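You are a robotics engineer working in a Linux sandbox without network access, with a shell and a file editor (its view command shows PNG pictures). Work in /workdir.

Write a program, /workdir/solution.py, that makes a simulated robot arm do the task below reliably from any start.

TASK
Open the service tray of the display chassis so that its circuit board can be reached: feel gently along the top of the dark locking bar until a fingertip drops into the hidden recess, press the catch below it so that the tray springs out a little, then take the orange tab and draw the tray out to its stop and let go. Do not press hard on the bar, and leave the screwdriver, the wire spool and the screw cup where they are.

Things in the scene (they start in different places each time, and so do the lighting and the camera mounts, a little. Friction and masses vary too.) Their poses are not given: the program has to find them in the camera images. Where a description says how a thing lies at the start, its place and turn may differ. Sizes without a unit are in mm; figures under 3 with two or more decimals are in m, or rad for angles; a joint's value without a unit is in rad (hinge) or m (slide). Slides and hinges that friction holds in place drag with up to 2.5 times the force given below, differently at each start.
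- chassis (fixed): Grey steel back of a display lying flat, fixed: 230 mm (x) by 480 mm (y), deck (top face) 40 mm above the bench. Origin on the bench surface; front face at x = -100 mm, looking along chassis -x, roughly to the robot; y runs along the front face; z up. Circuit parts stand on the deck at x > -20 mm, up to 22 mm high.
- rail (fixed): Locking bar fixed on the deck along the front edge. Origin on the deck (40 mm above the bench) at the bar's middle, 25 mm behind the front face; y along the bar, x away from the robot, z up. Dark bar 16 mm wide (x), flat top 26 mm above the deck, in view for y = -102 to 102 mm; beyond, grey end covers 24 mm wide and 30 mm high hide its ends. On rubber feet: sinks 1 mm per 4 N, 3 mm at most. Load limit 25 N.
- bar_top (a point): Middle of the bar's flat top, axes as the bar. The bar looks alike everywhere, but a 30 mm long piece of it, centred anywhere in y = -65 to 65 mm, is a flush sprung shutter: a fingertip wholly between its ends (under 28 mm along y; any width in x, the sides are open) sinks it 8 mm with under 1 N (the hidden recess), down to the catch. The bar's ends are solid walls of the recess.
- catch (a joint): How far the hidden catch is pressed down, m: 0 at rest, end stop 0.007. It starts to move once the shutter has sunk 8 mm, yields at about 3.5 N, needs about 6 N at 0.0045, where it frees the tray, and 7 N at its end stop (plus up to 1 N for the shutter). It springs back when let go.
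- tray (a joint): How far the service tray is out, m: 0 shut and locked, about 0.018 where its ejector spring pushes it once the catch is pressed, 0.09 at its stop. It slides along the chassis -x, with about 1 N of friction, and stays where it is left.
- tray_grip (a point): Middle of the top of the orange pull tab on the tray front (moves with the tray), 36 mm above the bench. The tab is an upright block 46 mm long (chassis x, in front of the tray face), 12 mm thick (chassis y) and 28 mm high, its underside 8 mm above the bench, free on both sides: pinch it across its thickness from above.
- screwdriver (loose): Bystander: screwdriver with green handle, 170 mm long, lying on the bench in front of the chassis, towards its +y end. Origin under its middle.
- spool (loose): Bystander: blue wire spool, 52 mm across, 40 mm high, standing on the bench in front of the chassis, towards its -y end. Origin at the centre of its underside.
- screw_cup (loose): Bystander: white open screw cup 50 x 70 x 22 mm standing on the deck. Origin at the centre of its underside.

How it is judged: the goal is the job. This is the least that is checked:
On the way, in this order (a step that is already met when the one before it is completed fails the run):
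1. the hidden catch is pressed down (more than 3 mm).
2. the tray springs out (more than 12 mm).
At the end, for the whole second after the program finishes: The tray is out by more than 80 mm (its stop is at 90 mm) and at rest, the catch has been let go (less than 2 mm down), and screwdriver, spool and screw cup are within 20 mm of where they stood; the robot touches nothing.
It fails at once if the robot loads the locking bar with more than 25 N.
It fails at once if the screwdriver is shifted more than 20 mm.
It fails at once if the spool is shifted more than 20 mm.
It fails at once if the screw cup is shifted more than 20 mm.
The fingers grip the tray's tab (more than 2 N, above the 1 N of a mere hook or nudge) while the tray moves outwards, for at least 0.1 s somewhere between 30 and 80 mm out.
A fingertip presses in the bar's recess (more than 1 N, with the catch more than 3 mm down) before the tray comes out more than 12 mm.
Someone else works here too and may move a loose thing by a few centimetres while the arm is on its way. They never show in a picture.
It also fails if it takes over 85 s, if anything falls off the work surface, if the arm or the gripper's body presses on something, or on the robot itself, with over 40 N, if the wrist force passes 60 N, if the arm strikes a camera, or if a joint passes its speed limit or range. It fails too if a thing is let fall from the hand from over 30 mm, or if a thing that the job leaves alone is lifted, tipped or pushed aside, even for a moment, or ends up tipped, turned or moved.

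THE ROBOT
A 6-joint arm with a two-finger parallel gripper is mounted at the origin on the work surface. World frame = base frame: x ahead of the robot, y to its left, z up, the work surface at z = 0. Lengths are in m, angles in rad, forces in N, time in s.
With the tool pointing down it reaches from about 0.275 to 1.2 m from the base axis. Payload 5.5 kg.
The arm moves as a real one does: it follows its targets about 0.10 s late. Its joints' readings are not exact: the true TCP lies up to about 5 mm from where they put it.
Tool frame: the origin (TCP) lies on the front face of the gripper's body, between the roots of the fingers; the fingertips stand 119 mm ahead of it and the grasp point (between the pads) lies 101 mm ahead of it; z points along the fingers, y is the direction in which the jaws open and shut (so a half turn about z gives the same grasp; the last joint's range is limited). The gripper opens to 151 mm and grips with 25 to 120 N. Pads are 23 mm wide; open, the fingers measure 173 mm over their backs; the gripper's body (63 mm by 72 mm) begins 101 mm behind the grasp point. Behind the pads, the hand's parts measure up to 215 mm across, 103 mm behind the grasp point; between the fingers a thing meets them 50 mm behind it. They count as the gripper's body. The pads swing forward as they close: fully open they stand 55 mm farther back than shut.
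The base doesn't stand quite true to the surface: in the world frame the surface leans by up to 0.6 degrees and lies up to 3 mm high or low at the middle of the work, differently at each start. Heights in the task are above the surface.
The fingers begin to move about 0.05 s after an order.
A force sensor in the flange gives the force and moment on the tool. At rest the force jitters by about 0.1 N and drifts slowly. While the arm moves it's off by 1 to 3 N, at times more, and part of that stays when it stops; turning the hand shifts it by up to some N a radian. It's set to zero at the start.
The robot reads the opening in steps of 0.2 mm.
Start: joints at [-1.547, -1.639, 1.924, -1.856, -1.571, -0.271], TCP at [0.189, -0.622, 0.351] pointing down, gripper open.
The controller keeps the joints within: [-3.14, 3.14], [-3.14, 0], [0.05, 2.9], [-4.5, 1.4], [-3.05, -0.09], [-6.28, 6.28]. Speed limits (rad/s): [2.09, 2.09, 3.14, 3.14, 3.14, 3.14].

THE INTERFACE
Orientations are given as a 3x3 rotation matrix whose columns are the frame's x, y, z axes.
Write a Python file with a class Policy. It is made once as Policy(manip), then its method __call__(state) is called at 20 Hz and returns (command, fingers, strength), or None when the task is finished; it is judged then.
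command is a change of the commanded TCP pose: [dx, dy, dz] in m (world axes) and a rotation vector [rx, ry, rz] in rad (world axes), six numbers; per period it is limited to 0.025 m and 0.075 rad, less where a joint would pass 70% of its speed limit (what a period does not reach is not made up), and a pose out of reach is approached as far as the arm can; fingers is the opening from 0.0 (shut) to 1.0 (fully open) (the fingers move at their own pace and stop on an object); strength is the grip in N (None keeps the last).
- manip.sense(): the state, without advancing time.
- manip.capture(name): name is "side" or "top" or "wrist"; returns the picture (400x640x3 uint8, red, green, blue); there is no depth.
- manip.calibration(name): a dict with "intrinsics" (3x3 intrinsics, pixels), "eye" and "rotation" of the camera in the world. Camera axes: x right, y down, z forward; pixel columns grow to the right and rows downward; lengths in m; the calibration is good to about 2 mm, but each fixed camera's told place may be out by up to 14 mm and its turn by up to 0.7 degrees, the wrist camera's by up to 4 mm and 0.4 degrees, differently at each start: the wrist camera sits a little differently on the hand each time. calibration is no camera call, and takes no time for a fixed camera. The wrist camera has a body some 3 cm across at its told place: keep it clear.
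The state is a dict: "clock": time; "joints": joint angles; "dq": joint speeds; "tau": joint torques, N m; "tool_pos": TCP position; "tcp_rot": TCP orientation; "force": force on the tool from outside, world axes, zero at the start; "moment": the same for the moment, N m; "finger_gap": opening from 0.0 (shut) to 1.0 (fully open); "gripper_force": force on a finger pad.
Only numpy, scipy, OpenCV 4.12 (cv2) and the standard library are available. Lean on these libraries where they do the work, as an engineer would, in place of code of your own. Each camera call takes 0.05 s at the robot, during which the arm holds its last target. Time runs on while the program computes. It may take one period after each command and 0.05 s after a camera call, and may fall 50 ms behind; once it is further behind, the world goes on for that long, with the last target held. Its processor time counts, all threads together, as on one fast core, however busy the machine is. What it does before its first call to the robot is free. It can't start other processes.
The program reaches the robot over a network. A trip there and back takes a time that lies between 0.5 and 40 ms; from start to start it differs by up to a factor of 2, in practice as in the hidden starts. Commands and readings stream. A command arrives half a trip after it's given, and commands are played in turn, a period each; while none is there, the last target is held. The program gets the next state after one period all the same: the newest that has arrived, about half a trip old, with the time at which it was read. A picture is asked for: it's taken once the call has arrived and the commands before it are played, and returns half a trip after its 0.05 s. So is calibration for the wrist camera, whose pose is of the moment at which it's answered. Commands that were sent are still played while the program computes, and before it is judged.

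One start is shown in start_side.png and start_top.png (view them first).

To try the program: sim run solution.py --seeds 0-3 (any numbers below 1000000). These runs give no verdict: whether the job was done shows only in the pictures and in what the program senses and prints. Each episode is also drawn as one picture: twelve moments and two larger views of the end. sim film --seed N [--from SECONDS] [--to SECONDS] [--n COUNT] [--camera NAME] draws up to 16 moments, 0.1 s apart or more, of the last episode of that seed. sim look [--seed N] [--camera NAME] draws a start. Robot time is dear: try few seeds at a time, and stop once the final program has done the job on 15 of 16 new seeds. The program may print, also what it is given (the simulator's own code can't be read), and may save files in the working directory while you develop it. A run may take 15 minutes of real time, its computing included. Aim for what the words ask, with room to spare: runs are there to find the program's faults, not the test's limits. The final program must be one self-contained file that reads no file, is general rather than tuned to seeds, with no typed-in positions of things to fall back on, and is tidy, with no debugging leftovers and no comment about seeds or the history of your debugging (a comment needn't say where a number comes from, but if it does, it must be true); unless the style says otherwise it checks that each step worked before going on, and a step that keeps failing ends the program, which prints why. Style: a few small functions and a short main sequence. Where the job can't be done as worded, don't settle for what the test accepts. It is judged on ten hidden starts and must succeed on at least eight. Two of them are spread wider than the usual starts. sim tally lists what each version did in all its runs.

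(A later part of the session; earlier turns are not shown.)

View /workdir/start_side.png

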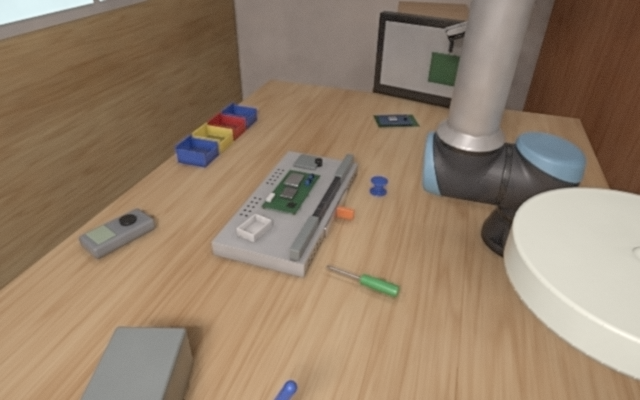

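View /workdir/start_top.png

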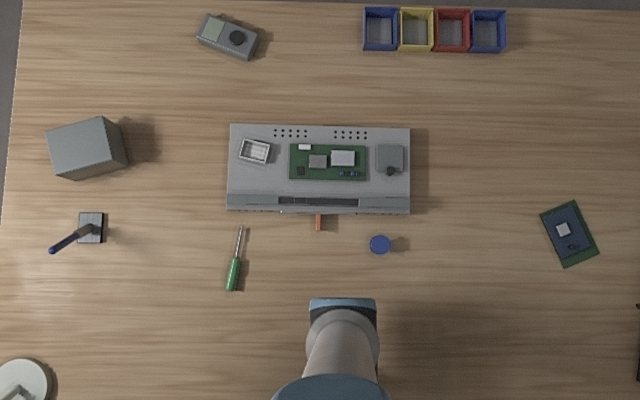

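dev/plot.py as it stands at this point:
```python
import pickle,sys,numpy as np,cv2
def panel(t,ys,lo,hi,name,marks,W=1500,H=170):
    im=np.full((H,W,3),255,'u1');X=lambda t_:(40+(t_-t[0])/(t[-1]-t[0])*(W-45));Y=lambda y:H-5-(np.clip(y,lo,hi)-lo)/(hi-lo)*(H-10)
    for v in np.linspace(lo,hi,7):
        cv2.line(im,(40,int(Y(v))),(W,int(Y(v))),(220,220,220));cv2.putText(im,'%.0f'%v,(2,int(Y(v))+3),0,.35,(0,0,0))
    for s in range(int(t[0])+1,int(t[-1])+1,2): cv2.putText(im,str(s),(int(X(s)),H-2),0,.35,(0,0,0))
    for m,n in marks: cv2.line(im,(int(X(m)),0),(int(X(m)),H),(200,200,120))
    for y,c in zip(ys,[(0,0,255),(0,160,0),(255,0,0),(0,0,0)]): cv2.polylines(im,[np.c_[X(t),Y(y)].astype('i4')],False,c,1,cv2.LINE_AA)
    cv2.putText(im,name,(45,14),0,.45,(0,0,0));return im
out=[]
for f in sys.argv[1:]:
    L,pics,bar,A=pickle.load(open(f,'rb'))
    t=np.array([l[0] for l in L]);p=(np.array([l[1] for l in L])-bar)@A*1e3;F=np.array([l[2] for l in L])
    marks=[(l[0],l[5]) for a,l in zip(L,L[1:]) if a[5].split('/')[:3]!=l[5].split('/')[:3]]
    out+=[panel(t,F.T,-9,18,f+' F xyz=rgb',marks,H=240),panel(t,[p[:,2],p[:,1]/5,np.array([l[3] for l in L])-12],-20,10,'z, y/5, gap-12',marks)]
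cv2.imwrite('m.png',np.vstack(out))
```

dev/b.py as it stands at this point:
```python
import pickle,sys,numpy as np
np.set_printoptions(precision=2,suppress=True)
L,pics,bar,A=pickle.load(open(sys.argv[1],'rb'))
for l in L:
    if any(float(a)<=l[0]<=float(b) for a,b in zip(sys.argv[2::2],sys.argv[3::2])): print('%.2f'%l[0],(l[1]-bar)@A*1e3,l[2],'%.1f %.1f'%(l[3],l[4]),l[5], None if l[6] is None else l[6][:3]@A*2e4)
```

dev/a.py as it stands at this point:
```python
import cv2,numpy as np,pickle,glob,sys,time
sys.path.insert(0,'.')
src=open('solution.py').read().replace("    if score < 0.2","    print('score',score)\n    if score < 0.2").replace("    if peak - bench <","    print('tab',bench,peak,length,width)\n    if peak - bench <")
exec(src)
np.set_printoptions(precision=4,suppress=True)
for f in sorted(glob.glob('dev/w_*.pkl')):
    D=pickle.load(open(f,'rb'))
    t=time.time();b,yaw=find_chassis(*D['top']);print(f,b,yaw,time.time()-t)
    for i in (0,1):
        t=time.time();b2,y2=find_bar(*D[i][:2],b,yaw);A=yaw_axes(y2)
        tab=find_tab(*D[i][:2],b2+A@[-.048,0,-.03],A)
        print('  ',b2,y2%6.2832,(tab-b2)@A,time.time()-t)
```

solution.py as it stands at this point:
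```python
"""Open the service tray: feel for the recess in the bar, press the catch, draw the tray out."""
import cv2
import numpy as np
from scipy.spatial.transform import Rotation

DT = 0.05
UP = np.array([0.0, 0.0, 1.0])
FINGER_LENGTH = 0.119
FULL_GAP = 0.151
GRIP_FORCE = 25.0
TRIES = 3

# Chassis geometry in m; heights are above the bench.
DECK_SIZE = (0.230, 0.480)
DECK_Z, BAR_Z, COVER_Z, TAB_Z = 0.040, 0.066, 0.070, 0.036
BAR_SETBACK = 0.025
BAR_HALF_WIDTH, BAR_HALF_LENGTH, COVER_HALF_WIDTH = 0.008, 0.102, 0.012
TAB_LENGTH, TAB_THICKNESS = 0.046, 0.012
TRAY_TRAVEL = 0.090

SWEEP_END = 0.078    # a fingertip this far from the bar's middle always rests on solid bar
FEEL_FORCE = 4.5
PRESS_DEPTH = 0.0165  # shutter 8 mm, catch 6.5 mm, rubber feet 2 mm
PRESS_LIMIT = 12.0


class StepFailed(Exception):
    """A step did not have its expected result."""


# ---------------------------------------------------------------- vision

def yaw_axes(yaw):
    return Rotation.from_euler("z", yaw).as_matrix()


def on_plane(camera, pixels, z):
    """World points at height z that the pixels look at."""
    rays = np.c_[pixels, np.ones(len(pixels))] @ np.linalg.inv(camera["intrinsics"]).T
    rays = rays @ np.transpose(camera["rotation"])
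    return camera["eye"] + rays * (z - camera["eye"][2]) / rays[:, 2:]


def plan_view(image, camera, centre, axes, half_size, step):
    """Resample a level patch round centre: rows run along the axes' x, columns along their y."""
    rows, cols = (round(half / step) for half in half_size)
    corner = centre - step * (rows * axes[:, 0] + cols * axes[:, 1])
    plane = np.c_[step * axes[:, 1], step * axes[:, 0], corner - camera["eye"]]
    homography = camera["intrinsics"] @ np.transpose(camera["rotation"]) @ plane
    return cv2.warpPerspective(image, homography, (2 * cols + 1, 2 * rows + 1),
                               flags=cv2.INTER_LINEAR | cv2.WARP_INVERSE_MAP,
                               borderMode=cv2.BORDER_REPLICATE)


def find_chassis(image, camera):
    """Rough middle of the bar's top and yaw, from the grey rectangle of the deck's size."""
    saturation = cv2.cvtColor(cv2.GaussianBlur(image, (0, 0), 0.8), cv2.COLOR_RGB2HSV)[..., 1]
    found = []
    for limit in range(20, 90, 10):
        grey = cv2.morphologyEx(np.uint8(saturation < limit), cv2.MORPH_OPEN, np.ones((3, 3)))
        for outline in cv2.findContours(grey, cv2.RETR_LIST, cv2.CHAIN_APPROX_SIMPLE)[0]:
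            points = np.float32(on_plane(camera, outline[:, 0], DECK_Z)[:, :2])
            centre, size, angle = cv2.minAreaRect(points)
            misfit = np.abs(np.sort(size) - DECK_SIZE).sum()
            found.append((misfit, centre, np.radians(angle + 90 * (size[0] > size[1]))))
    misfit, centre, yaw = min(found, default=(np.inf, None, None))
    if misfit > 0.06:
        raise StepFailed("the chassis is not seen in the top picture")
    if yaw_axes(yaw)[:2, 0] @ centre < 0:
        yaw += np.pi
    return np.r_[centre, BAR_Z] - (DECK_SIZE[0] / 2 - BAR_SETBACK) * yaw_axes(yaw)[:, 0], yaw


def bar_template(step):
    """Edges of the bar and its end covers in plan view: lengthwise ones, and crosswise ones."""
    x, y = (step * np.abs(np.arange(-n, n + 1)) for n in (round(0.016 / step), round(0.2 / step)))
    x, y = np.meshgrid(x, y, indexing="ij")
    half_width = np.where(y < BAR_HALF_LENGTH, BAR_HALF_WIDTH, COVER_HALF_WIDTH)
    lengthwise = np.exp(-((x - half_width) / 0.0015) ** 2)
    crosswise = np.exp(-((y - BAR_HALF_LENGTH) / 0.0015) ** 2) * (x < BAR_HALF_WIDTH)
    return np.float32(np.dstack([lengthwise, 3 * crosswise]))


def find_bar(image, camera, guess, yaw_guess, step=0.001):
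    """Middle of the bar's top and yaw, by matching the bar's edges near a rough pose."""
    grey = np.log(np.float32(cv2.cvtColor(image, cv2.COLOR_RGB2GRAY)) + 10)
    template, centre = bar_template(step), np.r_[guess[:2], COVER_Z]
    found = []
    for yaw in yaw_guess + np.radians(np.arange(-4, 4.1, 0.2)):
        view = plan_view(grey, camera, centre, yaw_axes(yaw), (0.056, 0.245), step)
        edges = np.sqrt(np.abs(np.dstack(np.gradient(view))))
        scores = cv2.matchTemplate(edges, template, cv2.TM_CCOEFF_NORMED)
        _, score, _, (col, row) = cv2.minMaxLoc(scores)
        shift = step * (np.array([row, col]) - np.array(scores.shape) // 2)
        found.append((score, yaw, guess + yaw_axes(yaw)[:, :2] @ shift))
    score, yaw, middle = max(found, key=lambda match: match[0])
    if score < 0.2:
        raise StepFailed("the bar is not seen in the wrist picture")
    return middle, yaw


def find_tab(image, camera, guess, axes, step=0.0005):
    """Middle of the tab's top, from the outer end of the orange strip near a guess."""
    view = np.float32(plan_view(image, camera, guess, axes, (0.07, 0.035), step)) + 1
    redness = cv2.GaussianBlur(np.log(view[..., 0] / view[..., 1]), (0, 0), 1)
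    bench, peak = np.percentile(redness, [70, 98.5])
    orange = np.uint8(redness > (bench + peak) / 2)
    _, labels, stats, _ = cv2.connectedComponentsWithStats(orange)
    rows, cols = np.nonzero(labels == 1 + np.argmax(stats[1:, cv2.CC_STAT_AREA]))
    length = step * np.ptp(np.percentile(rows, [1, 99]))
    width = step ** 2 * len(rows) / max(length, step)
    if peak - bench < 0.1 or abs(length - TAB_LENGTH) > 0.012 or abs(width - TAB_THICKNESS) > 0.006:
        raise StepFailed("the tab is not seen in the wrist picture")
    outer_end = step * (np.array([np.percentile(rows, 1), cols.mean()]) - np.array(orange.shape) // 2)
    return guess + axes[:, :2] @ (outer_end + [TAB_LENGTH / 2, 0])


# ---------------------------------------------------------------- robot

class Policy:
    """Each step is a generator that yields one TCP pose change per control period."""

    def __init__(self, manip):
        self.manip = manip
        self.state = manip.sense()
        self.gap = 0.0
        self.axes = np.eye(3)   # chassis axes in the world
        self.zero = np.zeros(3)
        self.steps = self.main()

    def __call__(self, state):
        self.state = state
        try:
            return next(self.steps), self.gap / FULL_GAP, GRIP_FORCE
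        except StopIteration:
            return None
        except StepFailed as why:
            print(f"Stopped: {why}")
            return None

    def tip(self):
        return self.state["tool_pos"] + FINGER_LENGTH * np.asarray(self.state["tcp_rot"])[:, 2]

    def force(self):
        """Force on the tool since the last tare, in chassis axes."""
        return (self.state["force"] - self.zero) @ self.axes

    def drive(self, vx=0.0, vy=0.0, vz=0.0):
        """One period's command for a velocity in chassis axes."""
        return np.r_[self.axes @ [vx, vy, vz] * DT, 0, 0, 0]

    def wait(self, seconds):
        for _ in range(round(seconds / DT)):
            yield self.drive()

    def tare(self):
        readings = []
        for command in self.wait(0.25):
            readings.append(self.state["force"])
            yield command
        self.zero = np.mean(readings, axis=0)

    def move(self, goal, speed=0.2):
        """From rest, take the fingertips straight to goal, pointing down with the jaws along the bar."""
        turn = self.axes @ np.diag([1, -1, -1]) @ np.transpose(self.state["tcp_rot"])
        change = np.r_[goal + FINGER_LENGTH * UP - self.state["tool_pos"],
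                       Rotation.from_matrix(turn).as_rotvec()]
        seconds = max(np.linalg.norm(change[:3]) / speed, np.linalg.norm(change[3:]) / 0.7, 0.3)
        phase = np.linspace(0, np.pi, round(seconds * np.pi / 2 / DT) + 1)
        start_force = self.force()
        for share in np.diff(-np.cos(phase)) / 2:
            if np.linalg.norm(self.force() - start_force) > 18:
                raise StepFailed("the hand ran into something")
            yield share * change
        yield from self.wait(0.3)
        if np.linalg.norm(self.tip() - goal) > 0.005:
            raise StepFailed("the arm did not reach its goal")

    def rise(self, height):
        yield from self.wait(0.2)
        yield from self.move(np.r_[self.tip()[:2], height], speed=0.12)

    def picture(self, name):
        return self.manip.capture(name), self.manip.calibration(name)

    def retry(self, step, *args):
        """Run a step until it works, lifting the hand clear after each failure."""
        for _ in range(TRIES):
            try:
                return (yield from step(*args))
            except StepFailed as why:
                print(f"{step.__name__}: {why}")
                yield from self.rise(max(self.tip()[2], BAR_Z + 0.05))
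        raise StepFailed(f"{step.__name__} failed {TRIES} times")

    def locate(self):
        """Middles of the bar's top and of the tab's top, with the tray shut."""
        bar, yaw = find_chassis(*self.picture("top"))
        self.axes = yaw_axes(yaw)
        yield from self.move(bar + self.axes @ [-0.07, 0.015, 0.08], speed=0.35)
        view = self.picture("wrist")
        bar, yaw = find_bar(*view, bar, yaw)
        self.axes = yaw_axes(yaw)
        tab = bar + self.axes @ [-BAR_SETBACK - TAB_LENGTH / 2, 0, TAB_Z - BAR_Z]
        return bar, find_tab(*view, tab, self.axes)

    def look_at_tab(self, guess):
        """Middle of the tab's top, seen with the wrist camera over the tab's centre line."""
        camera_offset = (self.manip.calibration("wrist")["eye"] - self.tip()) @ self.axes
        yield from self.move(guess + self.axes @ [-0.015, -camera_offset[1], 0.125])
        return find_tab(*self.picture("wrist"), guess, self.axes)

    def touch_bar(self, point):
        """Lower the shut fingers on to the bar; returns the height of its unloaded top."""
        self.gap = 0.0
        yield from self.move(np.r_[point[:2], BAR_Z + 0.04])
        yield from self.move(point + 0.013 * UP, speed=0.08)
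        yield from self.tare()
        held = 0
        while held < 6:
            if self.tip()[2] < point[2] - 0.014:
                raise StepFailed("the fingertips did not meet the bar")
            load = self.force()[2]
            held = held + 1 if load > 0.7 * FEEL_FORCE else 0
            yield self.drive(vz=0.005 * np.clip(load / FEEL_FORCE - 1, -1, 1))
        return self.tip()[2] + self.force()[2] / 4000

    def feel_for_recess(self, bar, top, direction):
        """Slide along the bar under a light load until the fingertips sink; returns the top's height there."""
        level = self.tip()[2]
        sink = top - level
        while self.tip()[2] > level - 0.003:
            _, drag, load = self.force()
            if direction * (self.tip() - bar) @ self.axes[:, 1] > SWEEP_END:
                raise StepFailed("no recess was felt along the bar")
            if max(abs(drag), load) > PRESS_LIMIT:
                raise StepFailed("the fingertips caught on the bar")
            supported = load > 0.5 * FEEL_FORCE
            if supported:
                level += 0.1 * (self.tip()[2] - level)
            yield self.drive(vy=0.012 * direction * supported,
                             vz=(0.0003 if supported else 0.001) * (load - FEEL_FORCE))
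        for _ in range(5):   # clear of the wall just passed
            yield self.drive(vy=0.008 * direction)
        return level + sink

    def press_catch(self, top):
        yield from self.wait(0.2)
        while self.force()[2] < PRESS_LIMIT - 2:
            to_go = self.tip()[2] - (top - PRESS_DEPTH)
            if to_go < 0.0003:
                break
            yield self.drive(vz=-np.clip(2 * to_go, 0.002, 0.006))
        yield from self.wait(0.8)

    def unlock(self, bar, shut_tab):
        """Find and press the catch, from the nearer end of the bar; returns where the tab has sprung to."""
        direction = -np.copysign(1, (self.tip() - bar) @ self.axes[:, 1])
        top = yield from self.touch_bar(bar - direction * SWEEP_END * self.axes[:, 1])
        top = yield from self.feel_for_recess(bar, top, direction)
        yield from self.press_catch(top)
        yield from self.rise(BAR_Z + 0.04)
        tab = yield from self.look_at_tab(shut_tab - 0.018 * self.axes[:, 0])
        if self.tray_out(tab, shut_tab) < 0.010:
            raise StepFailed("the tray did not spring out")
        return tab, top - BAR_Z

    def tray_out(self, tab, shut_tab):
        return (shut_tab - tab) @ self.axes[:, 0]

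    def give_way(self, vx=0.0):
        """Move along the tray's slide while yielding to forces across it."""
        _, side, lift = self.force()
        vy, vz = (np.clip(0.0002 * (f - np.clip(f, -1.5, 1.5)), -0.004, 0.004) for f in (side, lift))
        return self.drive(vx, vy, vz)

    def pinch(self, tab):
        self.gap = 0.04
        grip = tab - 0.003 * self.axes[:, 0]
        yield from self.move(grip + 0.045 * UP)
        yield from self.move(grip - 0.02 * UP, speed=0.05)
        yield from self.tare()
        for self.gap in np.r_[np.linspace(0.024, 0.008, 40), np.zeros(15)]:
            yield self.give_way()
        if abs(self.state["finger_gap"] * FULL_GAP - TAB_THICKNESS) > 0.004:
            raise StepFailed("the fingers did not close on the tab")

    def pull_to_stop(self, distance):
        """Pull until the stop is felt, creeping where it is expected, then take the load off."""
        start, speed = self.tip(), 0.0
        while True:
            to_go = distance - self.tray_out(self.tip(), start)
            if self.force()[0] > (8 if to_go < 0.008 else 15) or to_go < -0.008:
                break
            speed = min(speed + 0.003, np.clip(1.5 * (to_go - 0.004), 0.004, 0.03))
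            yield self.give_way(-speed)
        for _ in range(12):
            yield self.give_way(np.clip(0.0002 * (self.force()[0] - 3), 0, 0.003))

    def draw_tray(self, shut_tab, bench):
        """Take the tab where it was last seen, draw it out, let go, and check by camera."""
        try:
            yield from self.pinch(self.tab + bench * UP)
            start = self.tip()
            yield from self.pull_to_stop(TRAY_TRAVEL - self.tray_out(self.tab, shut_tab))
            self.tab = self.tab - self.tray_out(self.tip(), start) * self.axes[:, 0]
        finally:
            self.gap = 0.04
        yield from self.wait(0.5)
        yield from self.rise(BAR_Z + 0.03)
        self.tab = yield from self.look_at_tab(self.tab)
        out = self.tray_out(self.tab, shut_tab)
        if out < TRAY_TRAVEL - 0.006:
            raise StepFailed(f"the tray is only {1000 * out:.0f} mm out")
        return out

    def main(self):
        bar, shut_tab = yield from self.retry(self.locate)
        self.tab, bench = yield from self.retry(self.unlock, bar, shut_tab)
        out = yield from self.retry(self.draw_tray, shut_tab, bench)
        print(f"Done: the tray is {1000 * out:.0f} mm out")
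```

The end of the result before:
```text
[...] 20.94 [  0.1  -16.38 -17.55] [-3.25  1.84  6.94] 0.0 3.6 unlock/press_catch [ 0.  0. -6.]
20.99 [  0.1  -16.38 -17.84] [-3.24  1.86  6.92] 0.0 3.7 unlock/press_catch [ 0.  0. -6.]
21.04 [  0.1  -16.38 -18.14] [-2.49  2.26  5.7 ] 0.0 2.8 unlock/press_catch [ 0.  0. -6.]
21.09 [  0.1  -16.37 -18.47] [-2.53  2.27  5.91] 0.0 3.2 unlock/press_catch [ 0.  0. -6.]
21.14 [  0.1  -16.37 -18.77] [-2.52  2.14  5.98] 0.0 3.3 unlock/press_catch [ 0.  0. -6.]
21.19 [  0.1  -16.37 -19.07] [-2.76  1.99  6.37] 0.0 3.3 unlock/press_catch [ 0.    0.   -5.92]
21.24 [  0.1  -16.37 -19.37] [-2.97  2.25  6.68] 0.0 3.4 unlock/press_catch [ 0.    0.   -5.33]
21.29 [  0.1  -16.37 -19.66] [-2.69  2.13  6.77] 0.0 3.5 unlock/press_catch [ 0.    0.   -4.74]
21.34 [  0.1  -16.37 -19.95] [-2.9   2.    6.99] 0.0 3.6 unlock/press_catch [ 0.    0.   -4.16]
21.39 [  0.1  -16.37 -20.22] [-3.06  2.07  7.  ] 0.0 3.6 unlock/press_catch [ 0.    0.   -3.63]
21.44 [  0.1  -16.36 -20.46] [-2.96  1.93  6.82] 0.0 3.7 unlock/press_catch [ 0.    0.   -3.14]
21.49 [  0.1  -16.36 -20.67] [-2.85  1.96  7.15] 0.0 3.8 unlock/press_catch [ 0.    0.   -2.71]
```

```bash
cd /workdir; cat > dev/c.py <<'E'
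import cv2,numpy as np,pickle,glob,sys,time
exec(open('solution.py').read())
cols=[]
for f in sorted(glob.glob('dev/w_*.pkl')):
    D=pickle.load(open(f,'rb'))
    b,yaw=find_chassis(*D['top'])
    for i in (0,1):
        b2,y2=find_bar(*D[i][:2],b,yaw);A=yaw_axes(y2)
        v=plan_view(*D[i][:2],b2+A@[-.048,0,-.03],A,(.04,.035),.00025);w=v.astype('f4')+1
        r1=np.log(w[...,0]/w[...,1]); r2=np.log(w[...,0]*w[...,2]/w[...,1]**2); r3=cv2.cvtColor(v,cv2.COLOR_RGB2LAB)[...,1]-128.
        g=lambda r,lo,hi: cv2.cvtColor(np.uint8(np.clip((r-lo)/(hi-lo),0,1)*255),8)
        cols.append(np.vstack([v[...,::-1],g(r1,0,.45),g(r2,-.1,.2),g(r3,0,30)]))
cv2.imwrite('m.png',np.hstack(cols))
E
python3 dev/c.py
```

View /workdir/m.png

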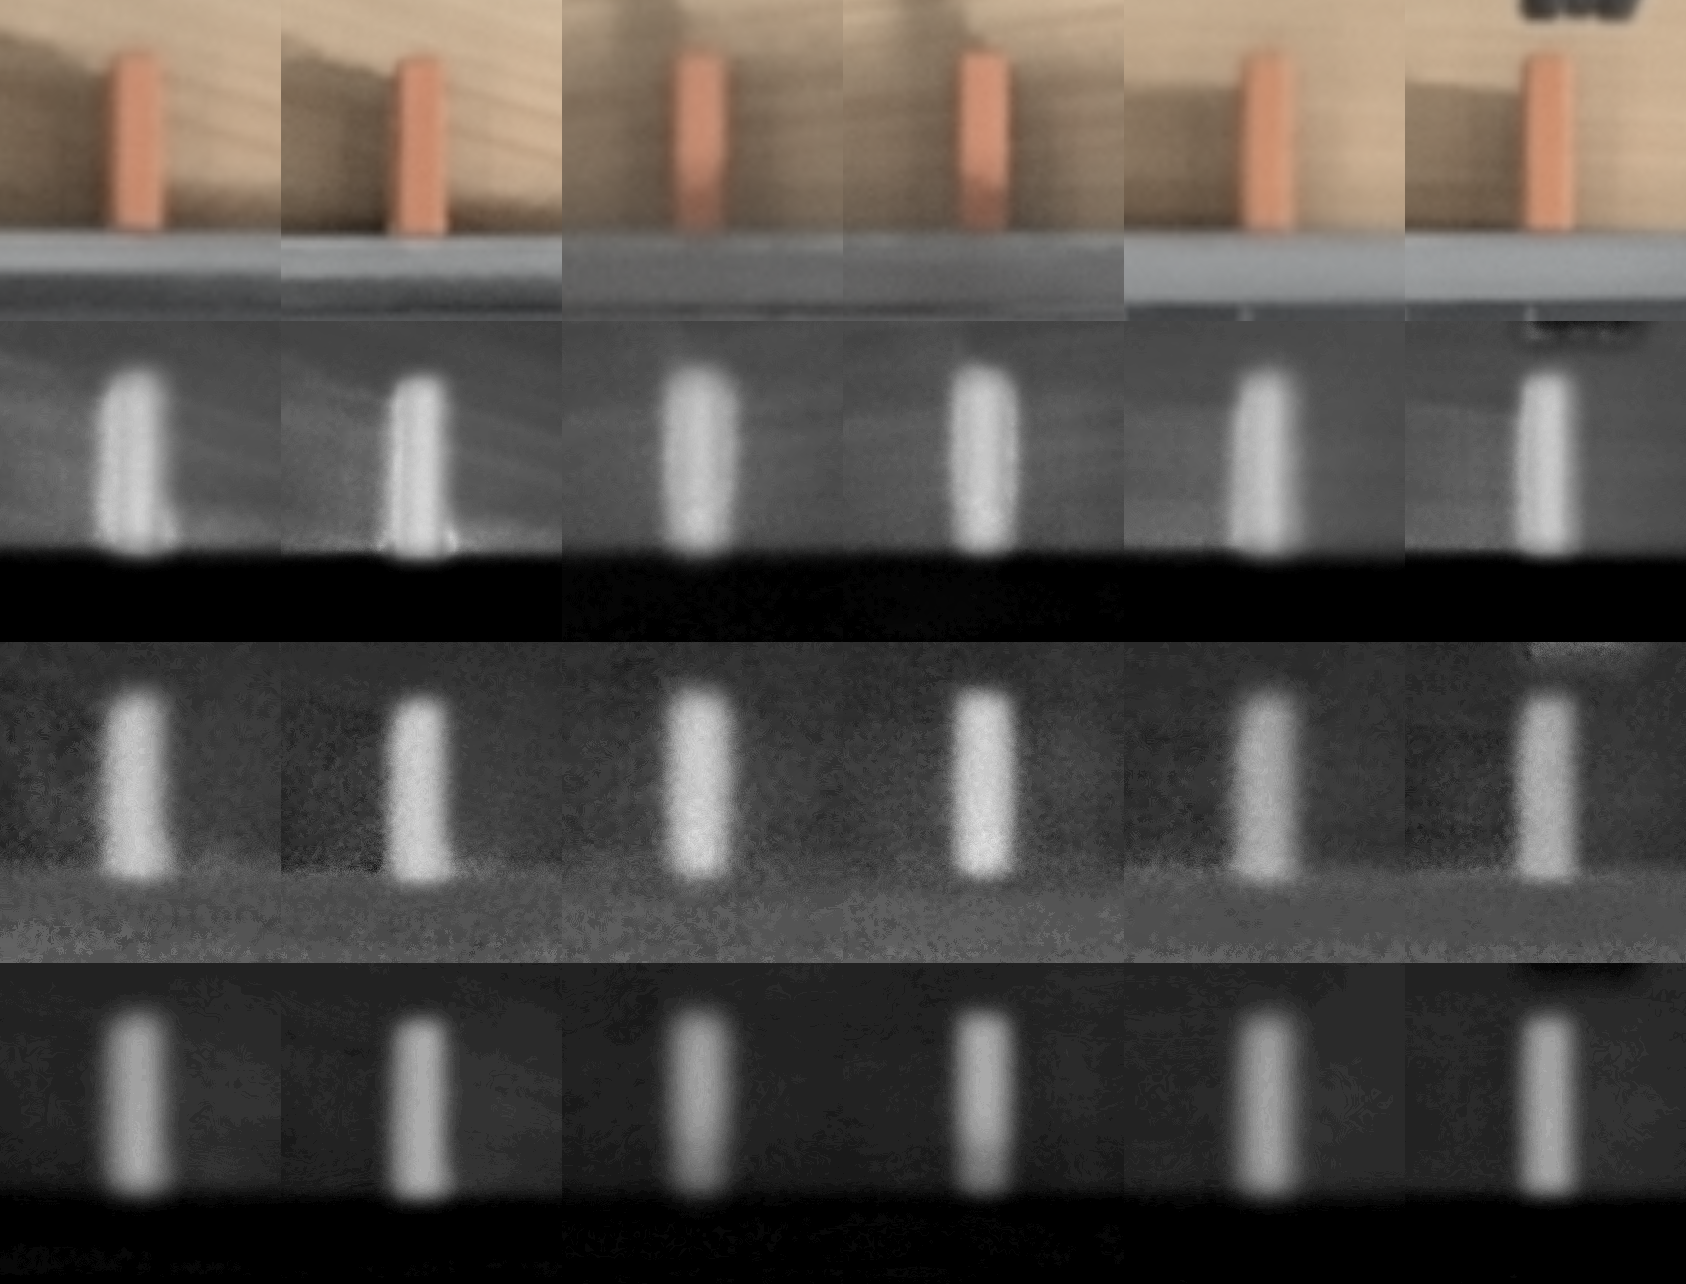

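```bash
cd /workdir; python3 - <<'E'
s=open('solution.py').read()
def between(a,b,new):
    global s
    i=s.index(a);j=s.index(b,i);s=s[:i]+new+s[j:]
def rep(a,b):
    global s
    assert s.count(a)==1,a
    s=s.replace(a,b)
between("def find_bar(","# ---------------------------------------------------------------- robot",'''def best_match(view, template, step):
    """Score of the template's best fit, and its offset in m from the middle of the view."""
    scores = cv2.matchTemplate(view, template, cv2.TM_CCOEFF_NORMED)
    _, score, _, (col, row) = cv2.minMaxLoc(scores)
    return score, step * (np.array([row, col]) - np.array(scores.shape) // 2)


def find_bar(image, camera, guess, yaw_guess, step=0.001):
    """Middle of the bar's top and yaw, by matching the bar's edges near a rough pose."""
    grey = np.log(np.float32(cv2.cvtColor(image, cv2.COLOR_RGB2GRAY)) + 10)
    template, centre = bar_template(step), np.r_[guess[:2], COVER_Z]
    found = []
    for yaw in yaw_guess + np.radians(np.arange(-4, 4.1, 0.2)):
        view = plan_view(grey, camera, centre, yaw_axes(yaw), (0.056, 0.245), step)
        score, shift = best_match(np.sqrt(np.abs(np.dstack(np.gradient(view)))), template, step)
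        found.append((score, yaw, guess + yaw_axes(yaw)[:, :2] @ shift))
    score, yaw, middle = max(found, key=lambda match: match[0])
    if score < 0.2:
        raise StepFailed("the bar is not seen in the wrist picture")
    return middle, yaw


def find_tab(image, camera, guess, axes, step=0.0005):
    """Middle of the tab's top: the strip near a guess that is redder than the bench."""
    view = plan_view(image, camera, guess, axes, (0.06, 0.035), step)
    redness = np.float32(cv2.cvtColor(view, cv2.COLOR_RGB2LAB)[..., 1])
    redness = np.maximum(redness - np.percentile(redness, 70), 0)
    strip = np.ones((round(TAB_LENGTH / step) + 1, round(TAB_THICKNESS / step) + 1), np.float32)
    score, shift = best_match(redness, np.pad(strip, round(0.008 / step)), step)
    if score < 0.6:
        raise StepFailed("the tab is not seen in the wrist picture")
    return guess + axes[:, :2] @ shift


''')
between("PRESS_DEPTH =","PRESS_LIMIT","PRESS_DEPTH = 0.0138  # the tray is freed at 12.5 mm, the catch's end stop is at 15 mm\n")
rep("        start_force = self.force()\n","        force_limit = np.linalg.norm(self.force()) + 15\n")
rep("np.linalg.norm(self.force() - start_force) > 18","np.linalg.norm(self.force()) > force_limit")
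rep("point[2] - 0.014","point[2] - 0.016")
rep("point + 0.013 * UP","point + 0.01 * UP")
between("    def press_catch","    def unlock",'''    def press_catch(self, top):
        """Press to a depth short of the catch's end stop, and hold while the tray springs out."""
        yield from self.wait(0.3)
        to_go = self.tip()[2] - (top - PRESS_DEPTH)
        while to_go > 1e-6 and self.force()[2] < PRESS_LIMIT:
            speed = min(0.005 if to_go > 0.002 else 0.002, to_go / DT)
            to_go -= speed * DT
            yield self.drive(vz=-speed)
        yield from self.wait(0.8)

''')
rep("np.clip(0.0002 * (f -","np.clip(0.0001 * (f -")
rep("np.clip(1.5 * (to_go - 0.004), 0.004, 0.03)","np.clip(1.5 * (to_go - 0.004), 0.002, 0.03)")
rep("np.clip(0.0002 * (self.force()[0] - 3), 0, 0.003)","np.clip(0.0001 * (self.force()[0] - 3), 0, 0.002)")
open('solution.py','w').write(s)
E
sed -i "s/^src=.*/src=open('solution.py').read().replace('    if score < 0.','    print(score)\\\\n    if score < 0.')/" dev/a.py; python3 dev/a.py
cat solution.py dev/tail.py > dev/t.py; sim run dev/t.py --seeds 1-2;python3 dev/plot.py dev/log_5838.pkl dev/log_6358.pkl
```

View /workdir/m.png

```text
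dev/w_5155.pkl [0.5149 0.0341 0.066 ] 0.2957119812516776 0.052057743072509766
0.4517534375190735
0.8673208951950073
   [0.5149 0.0477 0.066 ] 0.2992026397556663 [-0.0535 -0.001  -0.03  ] 1.2346830368041992
0.46135377883911133
0.8896788954734802
   [0.5142 0.0464 0.066 ] 0.2992026397556663 [-0.052  -0.0005 -0.03  ] 1.093717098236084
dev/w_5705.pkl [0.5701 0.0275 0.066 ] 6.166043636629416 0.05173373222351074
0.504173755645752
0.8576189875602722
   [0.5838 0.014  0.066 ] 6.180006270645371 [-0.0545 -0.0005 -0.03  ] 1.0822632312774658
0.536030650138855
0.8729938864707947
   [0.5837 0.013  0.066 ] 6.180006270645371 [-0.054 -0.    -0.03 ] 1.1579453945159912
dev/w_6498.pkl [ 0.6499 -0.0741  0.066 ] 0.04552264838591778 0.04677605628967285
0.4325338304042816
0.8759984970092773
   [ 0.6359 -0.0749  0.066 ] 0.052503965393895166 [-0.0535  0.0005 -0.03  ] 1.0477330684661865
0.45438438653945923
0.8964522480964661
   [ 0.6359 -0.0748  0.066 ] 0.04901330688990651 [-0.053   0.0005 -0.03  ] 1.0461409091949463
seed 1: ran (38.74 s, 0.71 s of it while the program computed)
  peaks (forces smoothed over 0.04 s; joint_speed as a share of its limit): {'wrist_N': 19.46, 'joint_speed': 0.36}
  printed:
    bar [0.5838 0.014  0.066 ] yaw -5.9 tab [-54.   -0.5 -30. ]
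    tab vs guess [-0.5 -0.5  0. ]
    tab vs guess [0.5 1.  0. ]
    Done: the tray is 90 mm out
    /workdir/dev/log_5838.pkl
seed 2: ran (42.48 s, 0.62 s of it while the program computed)
  peaks (forces smoothed over 0.04 s; joint_speed as a share of its limit): {'wrist_N': 12.85, 'joint_speed': 0.32}
  printed:
    bar [ 0.6359 -0.0748  0.066 ] yaw 2.8 tab [-53.   1. -30.]
    tab vs guess [-0.5 -0.   0. ]
    tab vs guess [0. 0. 0.]
    Done: the tray is 90 mm out
    /workdir/dev/log_6358.pkl
seed 1 drawn, picture: /workdir/pics/film_8_1.png
seed 2 drawn, picture: /workdir/pics/film_8_2.png
2 run
```

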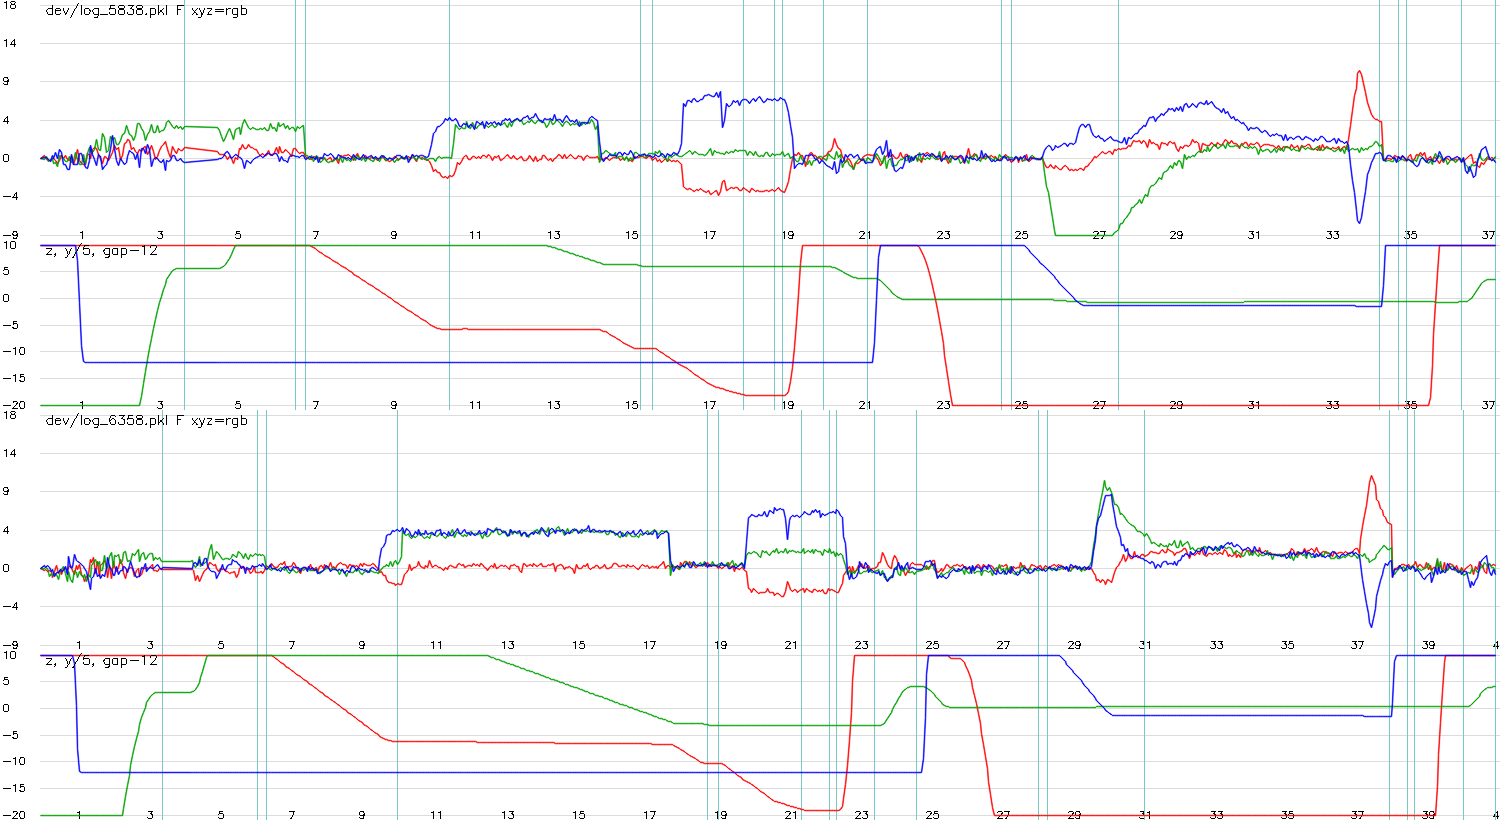

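```bash
cd /workdir; python3 dev/b.py dev/log_5838.pkl 25.8 29.5 33.6 35 | awk 'NR%2'
```

View /workdir/pics/film_8_1.png

```text
25.82 [-75.46  -1.18 -54.57] [-1.13 -3.3   1.33] 17.5 1.5 draw_tray/pinch [ 0.   -0.18  0.  ]
25.93 [-75.42  -1.43 -54.52] [-0.68 -5.52  1.44] 16.8 2.9 draw_tray/pinch [ 0.  -0.4  0. ]
26.02 [-75.36  -1.68 -54.47] [-1.18 -8.45  1.18] 16.0 4.2 draw_tray/pinch [ 0.   -0.69  0.  ]
26.12 [-75.3   -1.94 -54.42] [ -1.1  -10.63   1.32] 15.3 5.4 draw_tray/pinch [ 0.   -0.91  0.  ]
26.23 [-75.24  -2.21 -54.37] [ -1.32 -13.08   1.51] 14.3 6.5 draw_tray/pinch [ 0.   -1.16  0.  ]
26.32 [-75.19  -2.49 -54.32] [ -0.84 -14.86   1.71] 13.6 7.5 draw_tray/pinch [-0.   -1.34  0.02]
26.43 [-75.14  -2.78 -54.28] [ -1.38 -17.18   1.7 ] 12.9 8.5 draw_tray/pinch [-0.   -1.57  0.02]
26.52 [-75.09  -3.07 -54.23] [ -1.46 -18.69   1.66] 12.1 9.3 draw_tray/pinch [ 0.   -1.72  0.02]
26.62 [-75.03  -3.31 -54.18] [ -1.4  -18.63   2.79] 11.4 13.3 draw_tray/pinch [-0.   -1.71  0.13]
26.73 [-74.92  -3.38 -54.11] [ -1.22 -17.07   3.94] 10.8 22.5 draw_tray/pinch [ 0.   -1.56  0.24]
26.82 [-74.9   -3.43 -54.08] [ -0.99 -15.8    3.62] 10.6 24.7 draw_tray/pinch [-0.   -1.43  0.21]
26.93 [-74.9   -3.48 -54.07] [ -0.61 -14.49   3.99] 10.6 24.6 draw_tray/pinch [ 0.   -1.3   0.25]
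27.02 [-74.9   -3.52 -54.07] [  0.   -13.37   2.65] 10.6 24.6 draw_tray/pinch [ 0.   -1.19  0.12]
27.12 [-74.9   -3.56 -54.06] [  0.09 -12.74   2.49] 10.6 24.6 draw_tray/pinch [-0.   -1.12  0.1 ]
27.23 [-74.9   -3.59 -54.06] [  0.55 -11.72   2.32] 10.6 24.6 draw_tray/pinch [ 0.   -1.02  0.08]
27.32 [-74.91  -3.63 -54.06] [  0.62 -10.43   2.01] 10.6 24.6 draw_tray/pinch [-0.   -0.89  0.05]
27.43 [-74.91  -3.65 -54.06] [ 0.84 -9.76  2.32] 10.6 24.6 draw_tray/pinch [ 0.   -0.83  0.08]
27.52 [-74.91  -3.68 -54.05] [ 0.44 -9.22  2.2 ] 10.6 24.6 draw_tray/pinch [-0.   -0.77  0.07]
27.62 [-74.91  -3.71 -54.05] [ 0.98 -8.58  2.15] 10.6 24.6 draw_tray/pinch [ 0.   -0.71  0.06]
27.73 [-74.91  -3.73 -54.05] [ 1.01 -7.64  1.81] 10.6 24.6 draw_tray/pull_to_stop [-6.   -0.61  0.03]
27.82 [-75.09  -3.75 -54.05] [ 1.11 -7.13  2.4 ] 10.6 24.6 draw_tray/pull_to_stop [-12.    -0.56   0.09]
27.93 [-75.78  -3.77 -54.04] [ 1.45 -6.6   2.45] 10.6 24.7 draw_tray/pull_to_stop [-18.    -0.51   0.09]
28.02 [-77.06  -3.78 -54.03] [ 1.65 -5.74  2.35] 10.6 24.7 draw_tray/pull_to_stop [-24.    -0.42   0.08]
28.12 [-78.93  -3.78 -54.  ] [ 1.97 -5.47  2.88] 10.6 24.8 draw_tray/pull_to_stop [-30.    -0.4    0.14]
28.23 [-81.4   -3.78 -53.97] [ 2.13 -4.81  3.42] 10.6 24.8 draw_tray/pull_to_stop [-30.    -0.33   0.19]
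28.32 [-84.29  -3.78 -53.94] [ 2.05 -4.68  3.83] 10.6 24.9 draw_tray/pull_to_stop [-30.    -0.32   0.23]
28.43 [-87.25  -3.77 -53.9 ] [ 1.3  -4.42  4.27] 10.6 25.0 draw_tray/pull_to_stop [-30.    -0.29   0.28]
28.52 [-90.23  -3.76 -53.86] [ 1.78 -3.13  4.82] 10.6 25.0 draw_tray/pull_to_stop [-30.    -0.16   0.33]
28.62 [-93.21  -3.75 -53.81] [ 1.67 -3.01  4.38] 10.6 25.1 draw_tray/pull_to_stop [-30.    -0.15   0.29]
28.73 [-96.21  -3.73 -53.77] [ 1.09 -2.3   4.94] 10.6 25.1 draw_tray/pull_to_stop [-30.    -0.08   0.34]
28.82 [-99.21  -3.71 -53.74] [ 1.74 -1.67  5.06] 10.6 25.1 draw_tray/pull_to_stop [-30.    -0.02   0.36]
28.93 [-102.19   -3.7   -53.7 ] [ 1.48 -1.44  5.52] 10.6 25.2 draw_tray/pull_to_stop [-30.   -0.    0.4]
29.02 [-105.17   -3.67  -53.65] [ 1.99 -0.81  5.75] 10.6 25.2 draw_tray/pull_to_stop [-30.    -0.     0.43]
29.12 [-108.17   -3.66  -53.61] [ 1.8  -0.45  5.49] 10.6 25.2 draw_tray/pull_to_stop [-30.   -0.    0.4]
29.23 [-111.16   -3.64  -53.56] [ 0.85 -0.29  5.63] 10.6 25.2 draw_tray/pull_to_stop [-30.    -0.     0.41]
29.32 [-114.15   -3.62  -53.51] [ 1.14 -1.16  5.51] 10.6 25.3 draw_tray/pull_to_stop [-30.   -0.    0.4]
29.43 [-117.15   -3.6   -53.47] [ 1.53 -0.12  6.39] 10.6 25.3 draw_tray/pull_to_stop [-30.    -0.     0.49]
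33.62 [-146.59   -3.38  -52.82] [ 3.8   1.02 -0.78] 10.6 24.7 draw_tray/pull_to_stop [-2. -0.  0.]
33.73 [-146.63   -3.39  -52.78] [ 7.42  1.04 -4.04] 10.6 24.8 draw_tray/pull_to_stop [-2.   -0.   -0.25]
33.83 [-146.67   -3.39  -52.74] [ 9.98  1.11 -7.31] 10.4 24.9 draw_tray/pull_to_stop [ 0.7   0.   -0.58]
33.92 [-146.68   -3.39  -52.75] [ 9.83  1.32 -6.97] 10.4 25.0 draw_tray/pull_to_stop [ 0.68 -0.   -0.55]
34.02 [-146.66   -3.38  -52.8 ] [ 7.69  1.16 -3.92] 10.4 25.5 draw_tray/pull_to_stop [ 0.47  0.   -0.24]
34.12 [-146.65   -3.38  -52.83] [ 5.84  1.34 -1.28] 10.4 25.8 draw_tray/pull_to_stop [ 0.28 -0.    0.  ]
34.23 [-146.64   -3.37  -52.84] [ 4.84  1.66 -0.07] 10.4 26.0 draw_tray/pull_to_stop [0.18 0.02 0.  ]
34.33 [-146.63   -3.37  -52.84] [4.51 1.88 0.53] 10.4 26.1 draw_tray/pull_to_stop [0.15 0.04 0.  ]
34.42 [-146.63   -3.36  -52.85] [4.27 1.65 0.61] 10.4 26.1 draw_tray/wait [0. 0. 0.]
34.52 [-147.19   -3.43  -53.16] [-0.06 -0.32 -0.28] 22.2 0.0 draw_tray/wait [0. 0. 0.]
34.62 [-147.29   -3.43  -53.23] [-0.02 -0.24  0.35] 38.2 0.0 draw_tray/wait [0. 0. 0.]
34.73 [-147.29   -3.43  -53.23] [ 0.13 -0.35 -0.02] 40.0 0.0 draw_tray/wait [0. 0. 0.]
34.83 [-147.29   -3.43  -53.23] [ 0.19 -0.3  -0.43] 40.0 0.0 draw_tray/wait [0. 0. 0.]
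34.92 [-147.29   -3.43  -53.23] [ 0.08 -0.11 -0.18] 40.0 0.0 draw_tray/rise/wait [0. 0. 0.]
```

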